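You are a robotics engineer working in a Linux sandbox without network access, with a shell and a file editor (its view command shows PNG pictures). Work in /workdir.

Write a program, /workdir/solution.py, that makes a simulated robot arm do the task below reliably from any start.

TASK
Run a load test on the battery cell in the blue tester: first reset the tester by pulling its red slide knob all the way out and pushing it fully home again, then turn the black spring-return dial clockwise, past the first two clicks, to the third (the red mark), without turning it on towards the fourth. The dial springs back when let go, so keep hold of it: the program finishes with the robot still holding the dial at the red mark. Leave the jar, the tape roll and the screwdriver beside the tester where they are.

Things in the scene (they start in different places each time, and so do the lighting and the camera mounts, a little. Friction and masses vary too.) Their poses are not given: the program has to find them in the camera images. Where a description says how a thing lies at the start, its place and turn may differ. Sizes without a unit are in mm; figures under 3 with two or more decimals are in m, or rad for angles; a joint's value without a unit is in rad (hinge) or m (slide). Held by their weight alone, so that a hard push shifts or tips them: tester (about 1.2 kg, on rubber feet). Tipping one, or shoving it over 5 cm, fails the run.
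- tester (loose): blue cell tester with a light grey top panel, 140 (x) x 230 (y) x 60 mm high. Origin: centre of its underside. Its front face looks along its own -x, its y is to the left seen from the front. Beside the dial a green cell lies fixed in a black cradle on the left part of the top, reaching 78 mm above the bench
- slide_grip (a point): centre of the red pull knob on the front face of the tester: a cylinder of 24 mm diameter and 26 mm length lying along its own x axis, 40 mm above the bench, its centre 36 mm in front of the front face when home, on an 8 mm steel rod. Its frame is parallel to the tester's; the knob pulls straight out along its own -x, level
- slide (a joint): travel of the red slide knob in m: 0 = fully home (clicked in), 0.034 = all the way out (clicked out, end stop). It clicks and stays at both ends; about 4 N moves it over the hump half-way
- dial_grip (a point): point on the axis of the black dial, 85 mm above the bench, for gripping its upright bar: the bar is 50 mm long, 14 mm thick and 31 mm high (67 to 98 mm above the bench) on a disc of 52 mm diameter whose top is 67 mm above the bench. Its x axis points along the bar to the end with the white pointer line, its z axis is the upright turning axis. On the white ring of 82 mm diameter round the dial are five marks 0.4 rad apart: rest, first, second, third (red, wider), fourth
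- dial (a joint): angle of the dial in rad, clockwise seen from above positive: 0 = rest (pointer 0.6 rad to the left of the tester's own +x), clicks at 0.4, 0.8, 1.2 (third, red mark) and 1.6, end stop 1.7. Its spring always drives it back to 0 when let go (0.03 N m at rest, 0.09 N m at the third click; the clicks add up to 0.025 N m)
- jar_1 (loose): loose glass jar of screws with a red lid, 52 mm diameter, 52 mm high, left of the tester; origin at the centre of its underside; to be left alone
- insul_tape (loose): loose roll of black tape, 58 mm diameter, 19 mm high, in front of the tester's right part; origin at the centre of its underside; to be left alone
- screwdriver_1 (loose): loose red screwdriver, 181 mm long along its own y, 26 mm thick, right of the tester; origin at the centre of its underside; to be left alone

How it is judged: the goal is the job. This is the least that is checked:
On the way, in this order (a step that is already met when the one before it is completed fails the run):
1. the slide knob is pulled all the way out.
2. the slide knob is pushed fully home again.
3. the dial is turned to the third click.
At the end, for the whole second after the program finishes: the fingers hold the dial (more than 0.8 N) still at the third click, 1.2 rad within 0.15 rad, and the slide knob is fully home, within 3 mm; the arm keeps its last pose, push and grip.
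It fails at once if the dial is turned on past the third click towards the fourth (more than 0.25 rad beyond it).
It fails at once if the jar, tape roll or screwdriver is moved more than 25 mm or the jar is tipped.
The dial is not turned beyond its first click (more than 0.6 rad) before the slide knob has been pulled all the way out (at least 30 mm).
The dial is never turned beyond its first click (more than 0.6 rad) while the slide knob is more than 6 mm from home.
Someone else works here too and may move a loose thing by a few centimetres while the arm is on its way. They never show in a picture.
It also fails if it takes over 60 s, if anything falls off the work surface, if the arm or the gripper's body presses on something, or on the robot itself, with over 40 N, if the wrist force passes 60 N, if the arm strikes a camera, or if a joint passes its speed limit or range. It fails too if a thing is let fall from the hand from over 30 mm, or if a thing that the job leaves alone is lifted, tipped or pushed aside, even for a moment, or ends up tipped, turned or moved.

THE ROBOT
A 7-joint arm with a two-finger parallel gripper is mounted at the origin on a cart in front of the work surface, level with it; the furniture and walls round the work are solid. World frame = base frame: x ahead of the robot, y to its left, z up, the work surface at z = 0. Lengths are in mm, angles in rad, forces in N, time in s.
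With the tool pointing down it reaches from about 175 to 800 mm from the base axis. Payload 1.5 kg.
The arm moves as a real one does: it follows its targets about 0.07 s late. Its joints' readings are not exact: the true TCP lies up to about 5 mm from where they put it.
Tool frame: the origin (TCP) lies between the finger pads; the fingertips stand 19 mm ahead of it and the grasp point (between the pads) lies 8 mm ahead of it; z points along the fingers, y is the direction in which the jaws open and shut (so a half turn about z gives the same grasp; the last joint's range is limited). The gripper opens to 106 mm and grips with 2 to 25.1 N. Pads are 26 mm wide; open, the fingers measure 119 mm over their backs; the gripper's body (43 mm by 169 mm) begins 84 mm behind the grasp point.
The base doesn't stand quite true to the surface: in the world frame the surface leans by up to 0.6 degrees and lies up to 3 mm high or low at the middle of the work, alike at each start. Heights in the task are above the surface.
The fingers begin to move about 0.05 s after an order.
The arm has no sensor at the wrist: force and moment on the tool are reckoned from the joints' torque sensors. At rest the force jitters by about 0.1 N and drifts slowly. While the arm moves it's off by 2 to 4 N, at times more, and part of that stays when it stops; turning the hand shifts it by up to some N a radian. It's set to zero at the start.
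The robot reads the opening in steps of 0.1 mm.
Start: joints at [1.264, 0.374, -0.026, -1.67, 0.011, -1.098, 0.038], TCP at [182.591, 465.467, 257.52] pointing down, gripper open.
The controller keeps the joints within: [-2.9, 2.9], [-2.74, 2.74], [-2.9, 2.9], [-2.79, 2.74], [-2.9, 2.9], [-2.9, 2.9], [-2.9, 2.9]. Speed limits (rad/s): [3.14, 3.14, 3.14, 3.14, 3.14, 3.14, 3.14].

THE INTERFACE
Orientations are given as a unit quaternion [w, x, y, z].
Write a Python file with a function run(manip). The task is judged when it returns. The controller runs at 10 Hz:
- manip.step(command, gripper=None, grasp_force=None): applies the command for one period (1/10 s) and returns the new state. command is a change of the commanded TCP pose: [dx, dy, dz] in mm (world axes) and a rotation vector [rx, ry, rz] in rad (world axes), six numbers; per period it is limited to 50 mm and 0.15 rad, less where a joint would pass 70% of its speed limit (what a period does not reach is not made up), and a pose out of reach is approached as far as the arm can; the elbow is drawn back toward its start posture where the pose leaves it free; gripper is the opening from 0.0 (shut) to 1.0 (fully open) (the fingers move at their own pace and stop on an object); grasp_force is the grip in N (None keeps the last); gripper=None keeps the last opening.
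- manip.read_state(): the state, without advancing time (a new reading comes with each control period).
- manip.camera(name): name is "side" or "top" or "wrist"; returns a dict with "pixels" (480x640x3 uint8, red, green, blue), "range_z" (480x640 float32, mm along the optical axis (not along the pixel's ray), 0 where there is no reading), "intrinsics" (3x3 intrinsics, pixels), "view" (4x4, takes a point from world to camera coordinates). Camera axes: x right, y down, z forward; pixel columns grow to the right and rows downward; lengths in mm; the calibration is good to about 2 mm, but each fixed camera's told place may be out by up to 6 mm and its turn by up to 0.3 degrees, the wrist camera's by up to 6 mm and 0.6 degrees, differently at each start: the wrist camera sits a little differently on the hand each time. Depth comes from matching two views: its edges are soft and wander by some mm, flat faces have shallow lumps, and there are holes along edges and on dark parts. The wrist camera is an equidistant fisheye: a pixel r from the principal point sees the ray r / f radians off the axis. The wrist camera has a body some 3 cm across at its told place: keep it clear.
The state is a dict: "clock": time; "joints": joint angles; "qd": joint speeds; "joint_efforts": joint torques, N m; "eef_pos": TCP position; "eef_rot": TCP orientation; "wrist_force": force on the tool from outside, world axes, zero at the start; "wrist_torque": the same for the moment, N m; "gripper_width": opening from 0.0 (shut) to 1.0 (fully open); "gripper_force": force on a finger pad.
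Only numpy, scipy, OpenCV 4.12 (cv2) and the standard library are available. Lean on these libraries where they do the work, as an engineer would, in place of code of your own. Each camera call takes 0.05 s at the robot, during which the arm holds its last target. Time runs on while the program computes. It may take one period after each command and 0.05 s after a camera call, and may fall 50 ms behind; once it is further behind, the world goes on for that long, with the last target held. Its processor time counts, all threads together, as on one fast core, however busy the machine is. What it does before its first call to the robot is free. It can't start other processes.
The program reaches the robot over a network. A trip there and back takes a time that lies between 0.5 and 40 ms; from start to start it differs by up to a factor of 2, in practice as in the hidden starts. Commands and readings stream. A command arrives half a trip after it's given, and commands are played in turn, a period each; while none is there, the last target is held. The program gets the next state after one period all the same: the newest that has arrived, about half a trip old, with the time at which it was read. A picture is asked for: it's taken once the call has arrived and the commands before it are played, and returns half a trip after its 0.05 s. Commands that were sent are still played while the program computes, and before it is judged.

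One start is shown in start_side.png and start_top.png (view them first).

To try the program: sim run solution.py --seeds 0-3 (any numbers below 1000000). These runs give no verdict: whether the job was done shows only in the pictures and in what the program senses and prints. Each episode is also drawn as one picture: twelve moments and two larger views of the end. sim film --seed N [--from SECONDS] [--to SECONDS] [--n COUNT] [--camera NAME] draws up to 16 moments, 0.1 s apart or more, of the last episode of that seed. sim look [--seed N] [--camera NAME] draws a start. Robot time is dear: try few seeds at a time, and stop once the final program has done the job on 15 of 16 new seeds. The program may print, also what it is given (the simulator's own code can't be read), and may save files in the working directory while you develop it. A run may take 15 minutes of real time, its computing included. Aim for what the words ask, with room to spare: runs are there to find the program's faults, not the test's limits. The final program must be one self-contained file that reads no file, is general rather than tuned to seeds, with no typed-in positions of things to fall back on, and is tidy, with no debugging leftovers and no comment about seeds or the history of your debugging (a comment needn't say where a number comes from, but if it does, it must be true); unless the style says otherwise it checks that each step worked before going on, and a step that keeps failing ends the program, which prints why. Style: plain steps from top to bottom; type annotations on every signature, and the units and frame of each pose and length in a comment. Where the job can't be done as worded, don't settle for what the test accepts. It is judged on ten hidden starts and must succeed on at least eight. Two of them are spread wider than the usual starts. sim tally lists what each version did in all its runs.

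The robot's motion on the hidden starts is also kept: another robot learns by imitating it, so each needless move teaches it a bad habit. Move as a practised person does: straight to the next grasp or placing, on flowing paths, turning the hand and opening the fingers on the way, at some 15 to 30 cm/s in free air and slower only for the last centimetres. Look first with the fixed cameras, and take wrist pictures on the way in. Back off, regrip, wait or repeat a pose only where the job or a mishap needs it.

View /workdir/start_side.png

View /workdir/start_top.png

```bash
cd /workdir; ls -la; sim --help; nproc; python3 -c "import matplotlib; print(matplotlib.__version__)"; python3 -V
```

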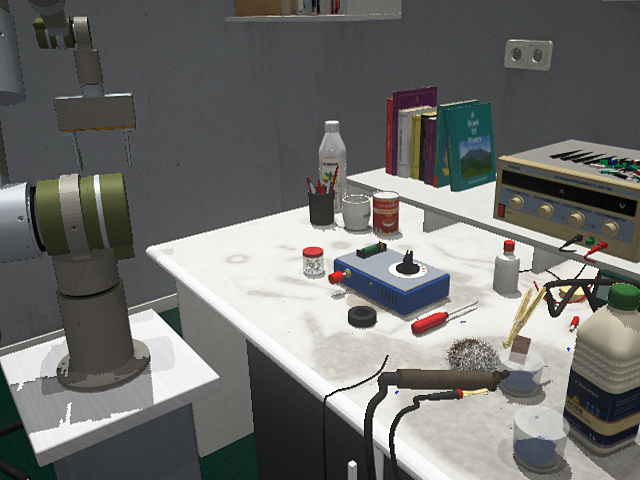

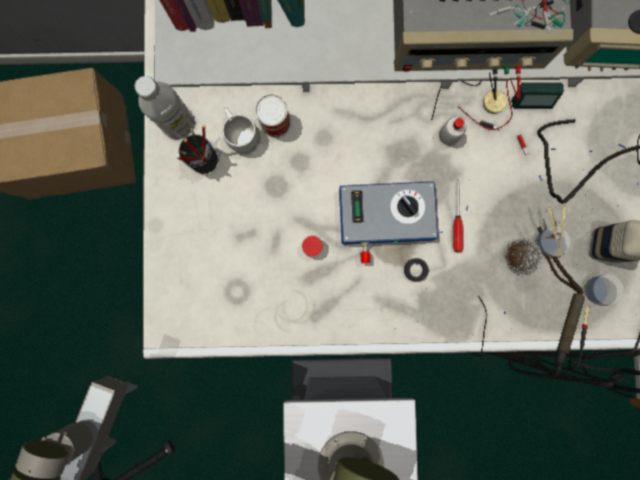

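```text
total 880
drwxr-xr-x  3 agent agent   4096 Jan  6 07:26 .
drwxr-xr-x 23 root  root    4096 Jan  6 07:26 ..
drwxr-xr-x  2 agent agent   4096 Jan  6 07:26 pics
-rw-r--r--  1 agent agent 507824 Jan  1  1970 start_side.png
-rw-r--r--  1 agent agent 379697 Jan  1  1970 start_top.png
usage: sim [-h] {run,look,film,tally} ...

positional arguments:
  {run,look,film,tally}

options:
  -h, --help            show this help message and exit
4
Python 3.13.15
Traceback (most recent call last):
  File "<string>", line 1, in <module>
    import matplotlib; print(matplotlib.__version__)
    ^^^^^^^^^^^^^^^^^
ModuleNotFoundError: No module named 'matplotlib'
```

```bash
cd /workdir; sim run --help; sim look --help; sim film --help; sim tally; ls pics; python3 -c "import cv2,scipy,numpy; print(cv2.__version__,scipy.__version__,numpy.__version__)"
cat > cap.py <<'E'
import numpy as np, pickle, time, os
def run(manip):
    s=manip.read_state(); print(s)
    d={n:manip.camera(n) for n in ("side","top","wrist")}
    d['s']=s
    for n in ("side","top","wrist"): print(n,d[n]['intrinsics'],np.linalg.inv(d[n]['view']).round(3))
    os.makedirs('data',exist_ok=True)
    pickle.dump(d,open('data/cap_%d.pkl'%(time.time()*1000),'wb'))
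E
sim run cap.py --seeds 0-5; ls data pics
```

```text
usage: sim run [-h] [--seeds SEEDS] [--film] program

positional arguments:
  program

options:
  -h, --help     show this help message and exit
  --seeds SEEDS
  --film
usage: sim look [-h] [--seed SEED] [--camera CAMERA]

options:
  -h, --help       show this help message and exit
  --seed SEED
  --camera CAMERA
usage: sim film [-h] [--seed SEED] [--from START] [--to STOP] [--n N]
                [--camera CAMERA]

options:
  -h, --help       show this help message and exit
  --seed SEED
  --from START
  --to STOP
  --n N
  --camera CAMERA
no runs yet
4.12.0 1.16.1 2.3.5
seed 0: ran (1.46 s)
  peaks (forces smoothed over 0.04 s; joint_speed as a share of its limit): {'wrist_N': 0.08, 'joint_speed': 0.0}
  printed:
    {'clock': 0.0, 'joints': array([ 1.26427994,  0.37382327, -0.02527822, -1.66968961,  0.01271861,
           -1.09862016,  0.03780602]), 'qd': array([-0.00378038, -0.00092707, -0.00305482,  0.00035127,  0.00014095,
            0.00329856,  0.00033347]), 'joint_efforts': array([ 1.51106115e-01, -2.59788977e+01, -1.56673756e+00,  1.05799593e+01,
           -6.48973153e-01,  4.89469434e-02,  5.99570477e-03]), 'eef_pos': array([181.630773  , 465.75342897, 257.34582452]), 'eef_rot': array([-7.20035790e-04,  8.26138444e-01,  5.63466177e-01, -7.87649949e-04]), 'wrist_force': array([0., 0., 0.]), 'wrist_torque': array([-0.00350055, -0.00226429, -0.00526539]), 'gripper_force': 0.0, 'gripper_width': 1.0001887148518587}
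    side [[571.28168872   0.         322.31520864]
     [  0.         571.28168872 237.24302804]
     [  0.           0.           1.        ]] [[ 7.98000e-01 -2.35000e-01  5.55000e-01 -2.21841e+02]
     [-6.02000e-01 -2.85000e-01  7.46000e-01 -9.43809e+02]
     [-1.70000e-02 -9.29000e-01 -3.69000e-01  5.65112e+02]
     [ 0.00000e+00  0.00000e+00  0.00000e+00  1.00000e+00]]
    top [[564.7088478    0.         324.33173927]
     [  0.         564.7088478  244.76306102]
     [  0.           0.           1.        ]] [[ 3.000000e-03 -9.980000e-01  6.500000e-02  4.376650e+02]
     [-1.000000e+00 -3.000000e-03 -0.000000e+00  6.385000e+01]
     [ 0.000000e+00 -6.500000e-02 -9.980000e-01  1.391881e+03]
     [ 0.000000e+00  0.000000e+00  0.000000e+00  1.000000e+00]]
    wrist [[430.88055617   0.         317.2841351 ]
     [  0.         430.88055617 241.26364054]
     [  0.           0.           1.        ]] [[ 9.31000e-01 -3.54000e-01 -9.10000e-02  1.81255e+02]
     [-3.65000e-01 -9.03000e-01 -2.25000e-01  5.35357e+02]
     [-2.00000e-03  2.43000e-01 -9.70000e-01  3.91292e+02]
     [ 0.00000e+00  0.00000e+00  0.00000e+00  1.00000e+00]]
seed 1: ran (1.45 s)
  peaks (forces smoothed over 0.04 s; joint_speed as a share of its limit): {'wrist_N': 0.08, 'joint_speed': 0.0}
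  printed:
    {'clock': 0.0, 'joints': array([ 1.2642823 ,  0.37382544, -0.02528152, -1.66969197,  0.01271928,
           -1.0986139 ,  0.03780134]), 'qd': array([-0.00350812, -0.00023564,  0.00049729,  0.00196193,  0.00037466,
            0.00188534,  0.00086687]), 'joint_efforts': array([ 1.51981727e-01, -2.59723823e+01, -1.56360537e+00,  1.05877151e+01,
           -6.43169327e-01,  5.14493092e-02,  5.89369130e-03]), 'eef_pos': array([181.63111594, 465.75369286, 257.34408881]), 'eef_rot': array([-7.20288332e-04,  8.26137420e-01,  5.63467680e-01, -7.86730978e-04]), 'wrist_force': array([0., 0., 0.]), 'wrist_torque': array([ 0.00519594, -0.01188806,  0.0035172 ]), 'gripper_force': 0.0, 'gripper_width': 1.0001887148518587}
    side [[571.28168872   0.         322.31520864]
     [  0.         571.28168872 237.24302804]
     [  0.           0.           1.        ]] [[ 8.04000e-01 -2.42000e-01  5.44000e-01 -2.04408e+02]
     [-5.95000e-01 -3.19000e-01  7.37000e-01 -9.38843e+02]
     [-5.00000e-03 -9.16000e-01 -4.01000e-01  5.88433e+02]
     [ 0.00000e+00  0.00000e+00  0.00000e+00  1.00000e+00]]
    top [[564.7088478    0.         324.33173927]
     [  0.         564.7088478  244.76306102]
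     [  0.           0.           1.        ]] [[-1.900000e-02 -9.990000e-01  4.100000e-02  4.374700e+02]
     [-1.000000e+00  1.900000e-02 -5.000000e-03  5.316500e+01]
     [ 5.000000e-03 -4.100000e-02 -9.990000e-01  1.387384e+03]
     [ 0.000000e+00  0.000000e+00  0.000000e+00  1.000000e+00]]
    wrist [[430.88055617   0.         317.2841351 ]
     [  0.         430.88055617 241.26364054]
     [  0.           0.           1.        ]] [[ 9.31000e-01 -3.54000e-01 -9.10000e-02  1.81253e+02]
     [-3.65000e-01 -9.03000e-01 -2.25000e-01  5.35358e+02]
     [-2.00000e-03  2.43000e-01 -9.70000e-01  3.91298e+02]
     [ 0.00000e+00  0.00000e+00  0.00000e+00  1.00000e+00]]
seed 2: ran (1.45 s)
  peaks (forces smoothed over 0.04 s; joint_speed as a share of its limit): {'wrist_N': 0.08, 'joint_speed': 0.0}
  printed:
    {'clock': 0.0, 'joints': array([ 1.26428549,  0.37382552, -0.02528   , -1.66968983,  0.01271671,
           -1.098612  ,  0.03780292]), 'qd': array([-0.00075796,  0.0005072 , -0.00039715, -0.00100605,  0.00014482,
            0.00093536,  0.00029135]), 'joint_efforts': array([ 1.50988575e-01, -2.59783627e+01, -1.57334314e+00,  1.05798882e+01,
           -6.47188192e-01,  4.93891336e-02, -1.05171821e-03]), 'eef_pos': array([181.63015259, 465.75596205, 257.34478942]), 'eef_rot': array([-7.20761693e-04,  8.26136232e-01,  5.63469424e-01, -7.84635000e-04]), 'wrist_force': array([0., 0., 0.]), 'wrist_torque': array([ 0.00130858,  0.00682694, -0.00371821]), 'gripper_force': 0.0, 'gripper_width': 1.0001887148518587}
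    side [[571.28168872   0.         322.31520864]
     [  0.         571.28168872 237.24302804]
     [  0.           0.           1.        ]] [[ 8.09000e-01 -2.25000e-01  5.43000e-01 -1.99298e+02]
     [-5.88000e-01 -2.88000e-01  7.56000e-01 -9.43890e+02]
     [-1.40000e-02 -9.31000e-01 -3.66000e-01  5.83547e+02]
     [ 0.00000e+00  0.00000e+00  0.00000e+00  1.00000e+00]]
    top [[564.7088478    0.         324.33173927]
     [  0.         564.7088478  244.76306102]
     [  0.           0.           1.        ]] [[-2.900000e-02 -9.980000e-01  6.300000e-02  4.235570e+02]
     [-1.000000e+00  3.000000e-02  4.000000e-03  4.560800e+01]
     [-6.000000e-03 -6.300000e-02 -9.980000e-01  1.416155e+03]
     [ 0.000000e+00  0.000000e+00  0.000000e+00  1.000000e+00]]
    wrist [[430.88055617   0.         317.2841351 ]
     [  0.         430.88055617 241.26364054]
     [  0.           0.           1.        ]] [[ 9.31000e-01 -3.54000e-01 -9.10000e-02  1.81252e+02]
     [-3.65000e-01 -9.03000e-01 -2.25000e-01  5.35349e+02]
     [-2.00000e-03  2.43000e-01 -9.70000e-01  3.91307e+02]
     [ 0.00000e+00  0.00000e+00  0.00000e+00  1.00000e+00]]
seed 3: ran (1.45 s)
  peaks (forces smoothed over 0.04 s; joint_speed as a share of its limit): {'wrist_N': 0.08, 'joint_speed': 0.0}
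  printed:
    {'clock': 0.0, 'joints': array([ 1.26428319,  0.3738251 , -0.02528236, -1.6696901 ,  0.01272247,
           -1.09861515,  0.03780366]), 'qd': array([-1.72980457e-03,  8.74655936e-04, -1.88031739e-03, -5.72561171e-04,
           -7.57188661e-04, -6.60711489e-04,  4.85553852e-05]), 'joint_efforts': array([ 1.57603392e-01, -2.59755804e+01, -1.56994152e+00,  1.05739380e+01,
           -6.47357581e-01,  5.31708287e-02,  7.25348078e-03]), 'eef_pos': array([181.63039751, 465.75433434, 257.3447896 ]), 'eef_rot': array([-7.21602388e-04,  8.26138446e-01,  5.63466172e-01, -7.87099363e-04]), 'wrist_force': array([0., 0., 0.]), 'wrist_torque': array([-0.00345812, -0.00480741, -0.00735137]), 'gripper_force': 0.0, 'gripper_width': 1.0001887148518587}
    side [[571.28168872   0.         322.31520864]
     [  0.         571.28168872 237.24302804]
     [  0.           0.           1.        ]] [[ 8.12000e-01 -1.97000e-01  5.50000e-01 -2.22323e+02]
     [-5.83000e-01 -3.28000e-01  7.43000e-01 -9.46343e+02]
     [ 3.40000e-02 -9.24000e-01 -3.82000e-01  5.80093e+02]
     [ 0.00000e+00  0.00000e+00  0.00000e+00  1.00000e+00]]
    top [[564.7088478    0.         324.33173927]
     [  0.         564.7088478  244.76306102]
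     [  0.           0.           1.        ]] [[-1.20000e-02 -9.99000e-01  4.80000e-02  4.38839e+02]
     [-1.00000e+00  1.30000e-02  4.00000e-03  4.51880e+01]
     [-4.00000e-03 -4.80000e-02 -9.99000e-01  1.41117e+03]
     [ 0.00000e+00  0.00000e+00  0.00000e+00  1.00000e+00]]
    wrist [[430.88055617   0.         317.2841351 ]
     [  0.         430.88055617 241.26364054]
     [  0.           0.           1.        ]] [[ 9.31000e-01 -3.54000e-01 -9.10000e-02  1.81254e+02]
     [-3.65000e-01 -9.03000e-01 -2.25000e-01  5.35354e+02]
     [-2.00000e-03  2.43000e-01 -9.70000e-01  3.91295e+02]
     [ 0.00000e+00  0.00000e+00  0.00000e+00  1.00000e+00]]
seed 4: ran (1.45 s)
  peaks (forces smoothed over 0.04 s; joint_speed as a share of its limit): {'wrist_N': 0.08, 'joint_speed': 0.0}
  printed:
    {'clock': 0.0, 'joints': array([ 1.26428286,  0.37382554, -0.02528067, -1.6696882 ,  0.01271978,
           -1.09861531,  0.03779852]), 'qd': array([-2.45686783e-03, -9.82775557e-04, -2.36764149e-03,  7.90367296e-04,
           -4.31258994e-05,  9.91645670e-05,  4.37280986e-05]), 'joint_efforts': array([ 1.53326735e-01, -2.59836356e+01, -1.57232246e+00,  1.05810831e+01,
           -6.50321512e-01,  5.79665102e-02, -2.63007030e-03]), 'eef_pos': array([181.63079291, 465.75531293, 257.34522684]), 'eef_rot': array([-7.21266772e-04,  8.26136297e-01,  5.63469325e-01, -7.86055540e-04]), 'wrist_force': array([0., 0., 0.]), 'wrist_torque': array([ 0.01365456, -0.00980728,  0.01466344]), 'gripper_force': 0.0, 'gripper_width': 1.0001887148518587}
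    side [[571.28168872   0.         322.31520864]
     [  0.         571.28168872 237.24302804]
     [  0.           0.           1.        ]] [[ 8.02000e-01 -2.08000e-01  5.60000e-01 -2.15395e+02]
     [-5.97000e-01 -3.17000e-01  7.37000e-01 -9.37573e+02]
     [ 2.40000e-02 -9.25000e-01 -3.78000e-01  5.88926e+02]
     [ 0.00000e+00  0.00000e+00  0.00000e+00  1.00000e+00]]
    top [[564.7088478    0.         324.33173927]
     [  0.         564.7088478  244.76306102]
     [  0.           0.           1.        ]] [[-3.300000e-02 -9.970000e-01  6.700000e-02  4.396820e+02]
     [-9.990000e-01  3.300000e-02 -7.000000e-03  5.137500e+01]
     [ 5.000000e-03 -6.700000e-02 -9.980000e-01  1.383994e+03]
     [ 0.000000e+00  0.000000e+00  0.000000e+00  1.000000e+00]]
    wrist [[430.88055617   0.         317.2841351 ]
     [  0.         430.88055617 241.26364054]
     [  0.           0.           1.        ]] [[ 9.31000e-01 -3.54000e-01 -9.10000e-02  1.81252e+02]
     [-3.65000e-01 -9.03000e-01 -2.25000e-01  5.35361e+02]
     [-2.00000e-03  2.43000e-01 -9.70000e-01  3.91298e+02]
     [ 0.00000e+00  0.00000e+00  0.00000e+00  1.00000e+00]]
seed 5: ran (1.45 s)
  peaks (forces smoothed over 0.04 s; joint_speed as a share of its limit): {'wrist_N': 0.08, 'joint_speed': 0.0}
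  printed:
    {'clock': 0.0, 'joints': array([ 1.26428337,  0.37382303, -0.02528128, -1.66969371,  0.01272023,
           -1.09861828,  0.03779781]), 'qd': array([-2.83175894e-03, -1.80636715e-03, -9.46737314e-04,  3.22247793e-04,
            6.34757553e-05, -1.87606399e-03, -1.03572771e-03]), 'joint_efforts': array([ 1.56044287e-01, -2.59852181e+01, -1.56635100e+00,  1.05709390e+01,
           -6.51497229e-01,  4.77710474e-02,  8.65453638e-03]), 'eef_pos': array([181.62961591, 465.75209044, 257.34466441]), 'eef_rot': array([-7.19580687e-04,  8.26136184e-01,  5.63469490e-01, -7.88520541e-04]), 'wrist_force': array([0., 0., 0.]), 'wrist_torque': array([-0.00115397,  0.00308881,  0.00495139]), 'gripper_force': 0.0, 'gripper_width': 1.0001887148518587}
    side [[571.28168872   0.         322.31520864]
     [  0.         571.28168872 237.24302804]
     [  0.           0.           1.        ]] [[ 8.20000e-01 -2.25000e-01  5.26000e-01 -1.93362e+02]
     [-5.72000e-01 -2.98000e-01  7.64000e-01 -9.49021e+02]
     [-1.50000e-02 -9.28000e-01 -3.73000e-01  5.74373e+02]
     [ 0.00000e+00  0.00000e+00  0.00000e+00  1.00000e+00]]
    top [[564.7088478    0.         324.33173927]
     [  0.         564.7088478  244.76306102]
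     [  0.           0.           1.        ]] [[-2.000000e-02 -9.970000e-01  7.300000e-02  4.139090e+02]
     [-1.000000e+00  2.000000e-02 -3.000000e-03  5.152600e+01]
     [ 1.000000e-03 -7.300000e-02 -9.970000e-01  1.413837e+03]
     [ 0.000000e+00  0.000000e+00  0.000000e+00  1.000000e+00]]
    wrist [[430.88055617   0.         317.2841351 ]
     [  0.         430.88055617 241.26364054]
     [  0.           0.           1.        ]] [[ 9.31000e-01 -3.54000e-01 -9.10000e-02  1.81254e+02]
     [-3.65000e-01 -9.03000e-01 -2.25000e-01  5.35348e+02]
     [-2.00000e-03  2.43000e-01 -9.70000e-01  3.91303e+02]
     [ 0.00000e+00  0.00000e+00  0.00000e+00  1.00000e+00]]
6 run
data:
cap_1799220411197.pkl
cap_1799220411567.pkl
cap_1799220411627.pkl
cap_1799220411731.pkl
cap_1799220425626.pkl
cap_1799220425758.pkl

pics:
```

```bash
cd /workdir; cat > v.py <<'E'
import pickle,glob,cv2,numpy as np
rows=[]
for f in sorted(glob.glob('data/cap_*')):
    d=pickle.load(open(f,'rb')); c=d['top']
    im=c['pixels'][130:330,270:520,::-1]; z=c['range_z'][130:330,270:520]
    zz=cv2.applyColorMap(np.clip((np.median(z)+10-z)*2.3,0,255).astype('u1'),cv2.COLORMAP_JET); zz[z==0]=0
    rows.append(cv2.resize(np.vstack([im,zz]),None,fx=2,fy=2,interpolation=cv2.INTER_NEAREST))
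cv2.imwrite('a.png',np.vstack([np.hstack(rows[:3]),np.hstack(rows[3:])]))
cv2.imwrite('b.png',d['wrist']['pixels'][...,::-1])
from scipy.spatial.transform import Rotation as R
s=d['s'];T=np.eye(4);T[:3,:3]=R.from_quat(s['eef_rot'],scalar_first=True).as_matrix();T[:3,3]=s['eef_pos']
print(T.round(3));print((np.linalg.inv(T)@np.linalg.inv(d['wrist']['view'])).round(3))
E
python3 v.py; ls -R pics
```

View /workdir/a.png

View /workdir/b.png

```text
[[ 3.65000e-01  9.31000e-01 -2.00000e-03  1.81630e+02]
 [ 9.31000e-01 -3.65000e-01  0.00000e+00  4.65752e+02]
 [-0.00000e+00 -2.00000e-03 -1.00000e+00  2.57345e+02]
 [ 0.00000e+00  0.00000e+00  0.00000e+00  1.00000e+00]]
[[  -0.      -0.97    -0.242   64.591]
 [   1.      -0.      -0.     -26.031]
 [   0.      -0.242    0.97  -133.936]
 [   0.       0.       0.       1.   ]]
pics:
```

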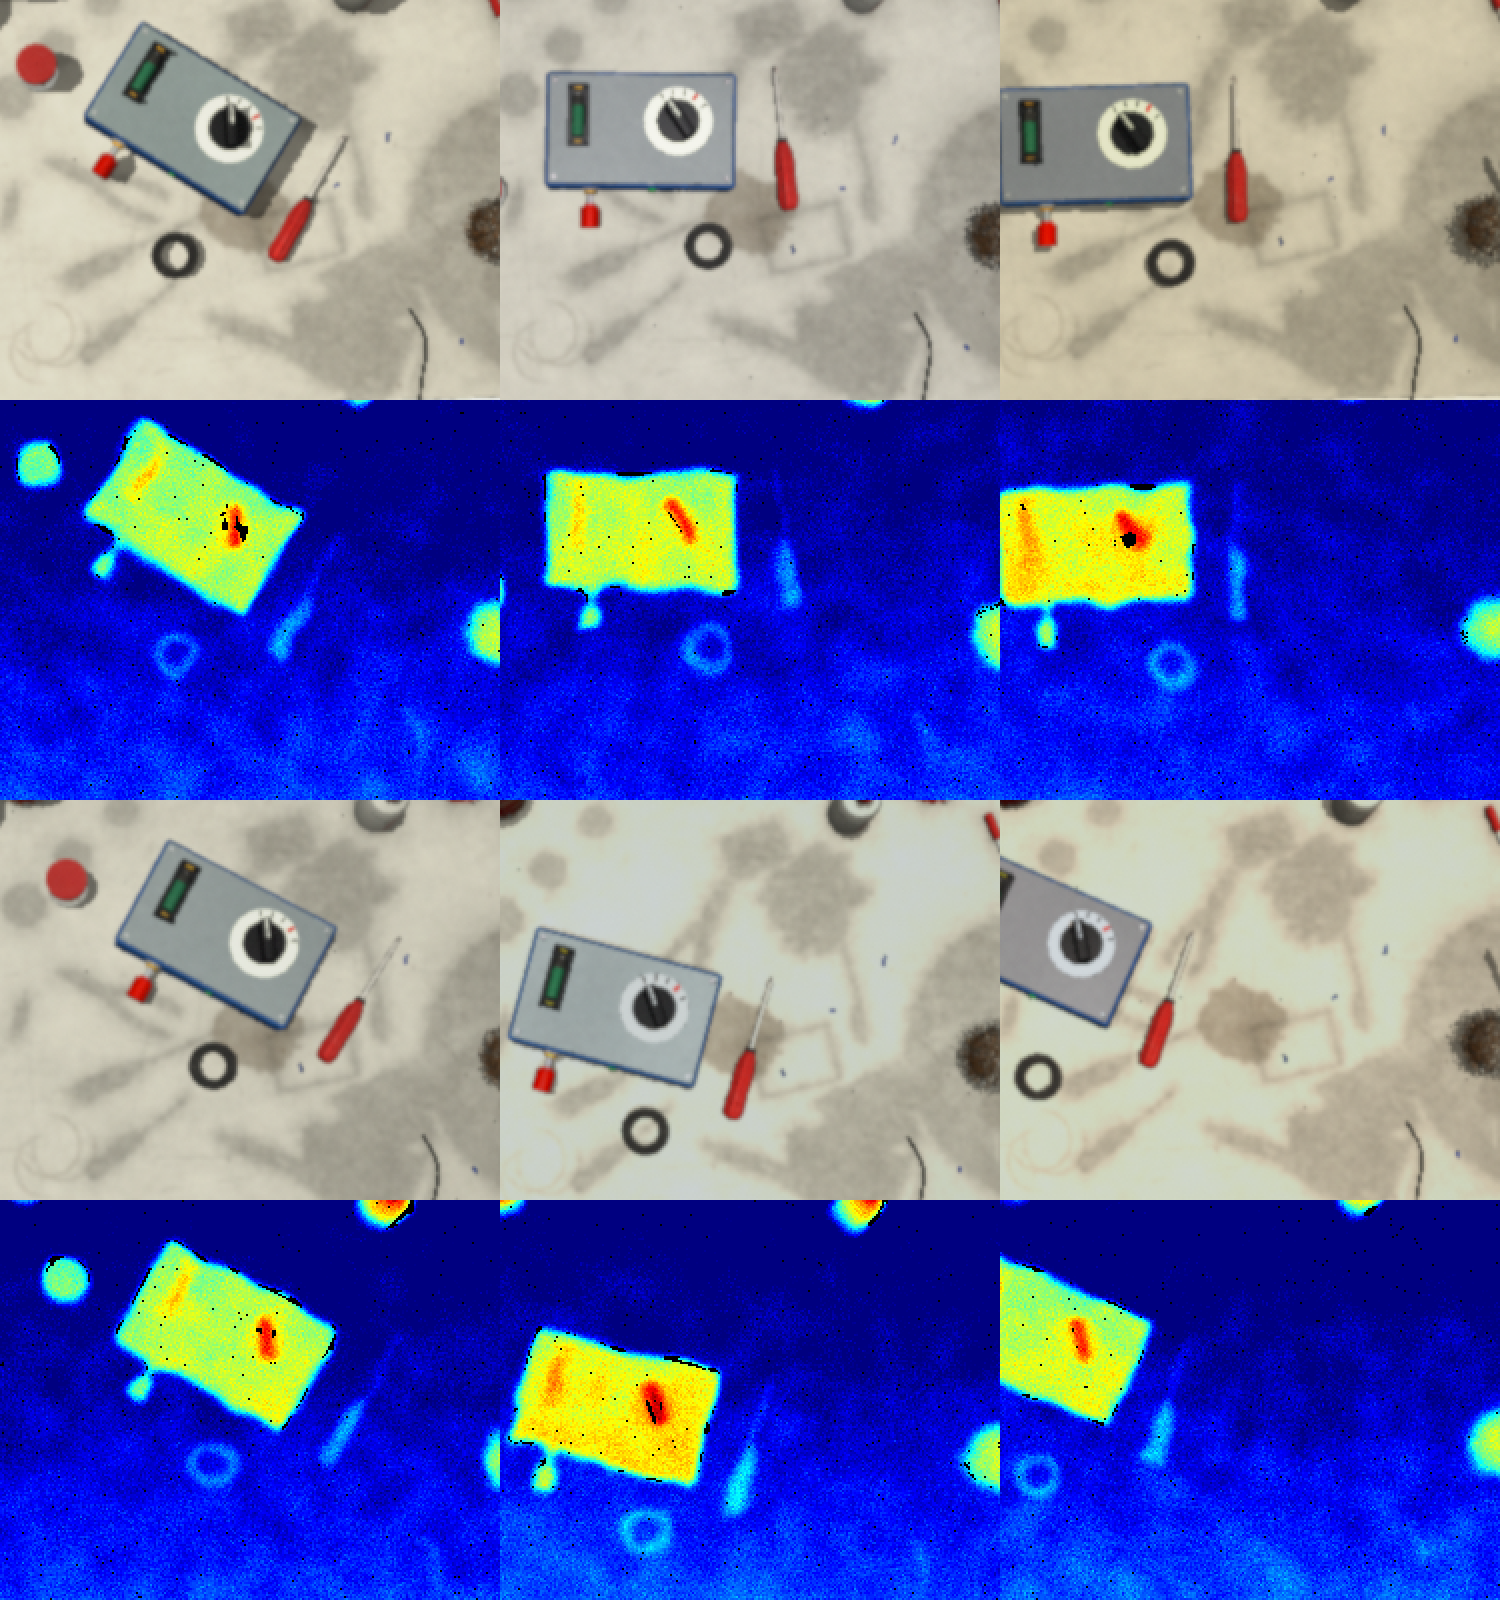

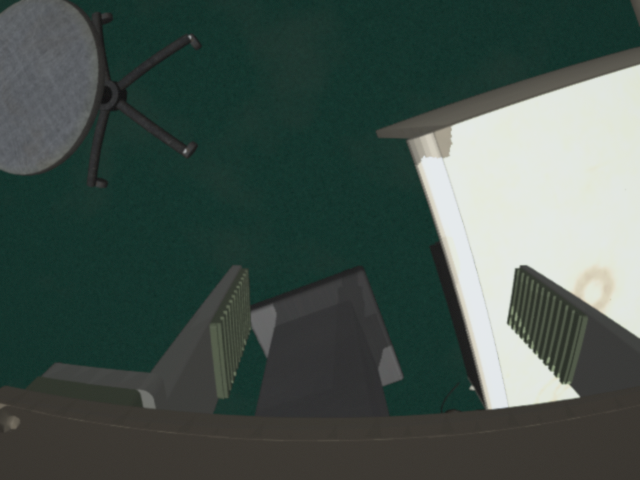

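```bash
cd /workdir; cat > v.py <<'E'
import pickle,glob,cv2,numpy as np
rows=[]
for f in sorted(glob.glob('data/cap_*')):
    d=pickle.load(open(f,'rb')); c=d['wrist']
    im=c['pixels'][200:460,:,::-1].copy(); z=c['range_z'][200:460]
    from scipy.spatial.transform import Rotation as R
    s=d['s'];T=np.eye(4);T[:3,:3]=R.from_quat(s['eef_rot'],scalar_first=True).as_matrix();T[:3,3]=s['eef_pos']
    V=c['view']@T;K=c['intrinsics']
    im=cv2.convertScaleAbs(im,alpha=1.8)
    for x in(-13,13):
      for y in(-53,53):
        p=V@[x,y,19,1];r=np.hypot(*p[:2]);th=np.arctan2(r,p[2]);u=K[0,0]*th*p[:2]/r+K[:2,2]
        cv2.circle(im,(int(u[0]),int(u[1]-200)),2,(0,0,255),-1)
    zz=cv2.applyColorMap(np.clip((z-60)*2,0,255).astype('u1'),cv2.COLORMAP_JET); zz[z==0]=0
    rows.append(np.hstack([im,zz]))
cv2.imwrite('a.png',np.vstack(rows))
E
python3 v.py
```

View /workdir/a.png

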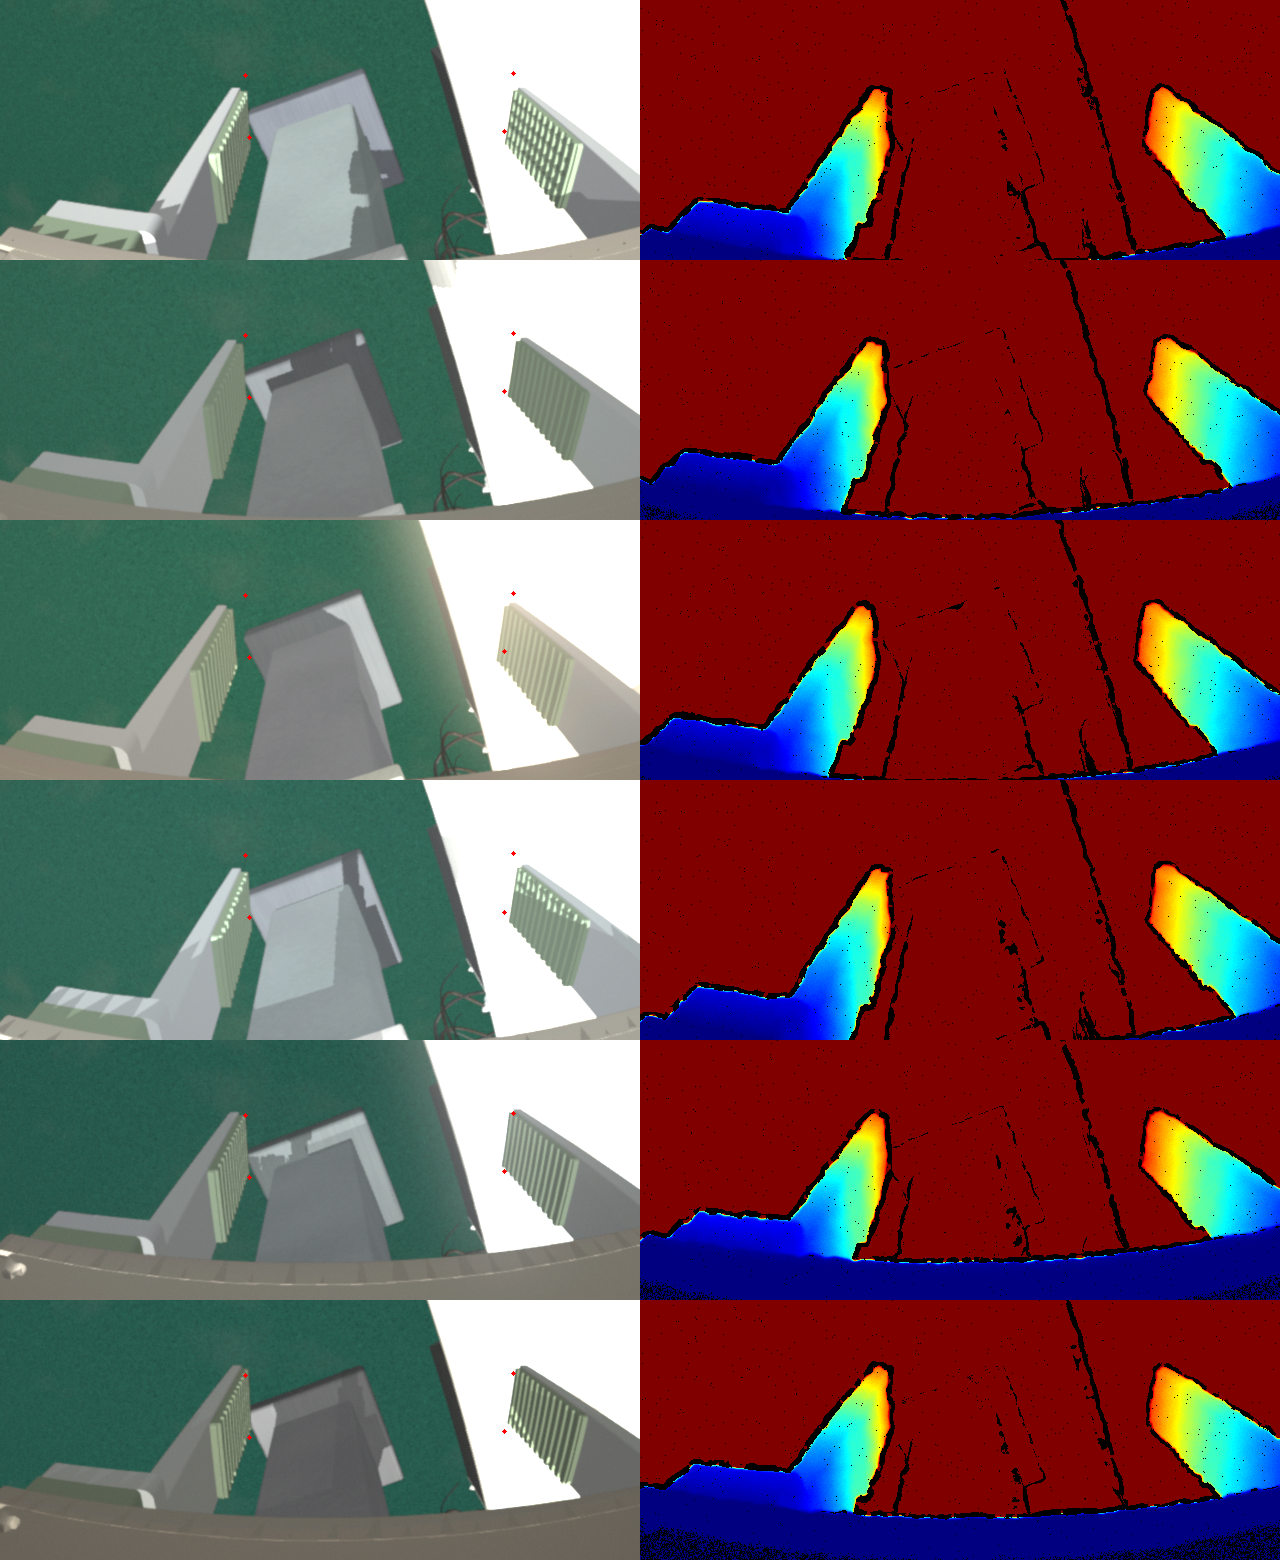

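```bash
cd /workdir; cat > v.py <<'E'
import pickle,glob,cv2,numpy as np
from scipy.spatial.transform import Rotation as R
rows=[]
for f in sorted(glob.glob('data/cap_*')):
    d=pickle.load(open(f,'rb')); c=d['wrist']
    s=d['s'];T=np.eye(4);T[:3,:3]=R.from_quat(s['eef_rot'],scalar_first=True).as_matrix();T[:3,3]=s['eef_pos']
    V=np.linalg.inv(c['view']@T);K=c['intrinsics'];z=c['range_z']
    v,u=np.nonzero((z>0)&(z<220));a=(u-K[0,2])/K[0,0];b=(v-K[1,2])/K[1,1];th=np.hypot(a,b);k=np.tan(th)/th
    P=np.c_[a*k,b*k,np.ones_like(a)]*z[v,u][:,None];P=P@V[:3,:3].T+V[:3,3]
    ims=[]
    for (i,j,m,o) in((1,2,P[:,0]<99,80),(0,2,P[:,1]<0,30),(0,2,P[:,1]>0,30)):
        im=np.zeros((260,o*8,3),'u1')
        x=((P[m,i]+o)*4).astype(int);y=((P[m,j]+40)*4).astype(int);ok=(x>=0)&(x<o*8)&(y>=0)&(y<260)
        im[y[ok],x[ok]]=255
        for q in((-53,53) if i else(-13,13)): im[:,(q+o)*4]=(0,0,255)
        im[59*4]=(0,0,255);ims.append(im)
    rows.append(np.hstack(ims))
    out=[]
    for sg in(-1,1):
        Q=P[(P[:,1]*sg>35)&(P[:,1]*sg<70)&(abs(P[:,0])<30)&(P[:,2]>-12)]
        Qm=Q[Q[:,2]<10]; lo,hi=np.percentile(Qm[:,0],[1,99]); mid=Qm[abs(Qm[:,0]-(lo+hi)/2)<7]
        out+=[lo,hi,np.median(mid[:,1]),np.percentile(Q[:,2],99)]
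    print(np.round(out,1))
cv2.imwrite('a.png',np.vstack(rows))
E
python3 v.py
```

View /workdir/a.png

```text
[-21.6   8.3 -53.1  53.5 -22.4   7.6  52.5  29.6]
[-18.5  12.7 -53.6  52.7 -17.6  13.1  52.2  26.6]
[-19.5  10.5 -57.8  31.6 -20.7  10.1  48.2  39.5]
[-23.4   9.  -51.8  44.9 -20.7   9.3  53.7  31.4]
[-21.2  13.8 -53.7  50.7 -15.1  14.2  52.1  41.6]
[-20.8  17.1 -52.2  52.1 -14.8  16.5  53.2  35.2]
```

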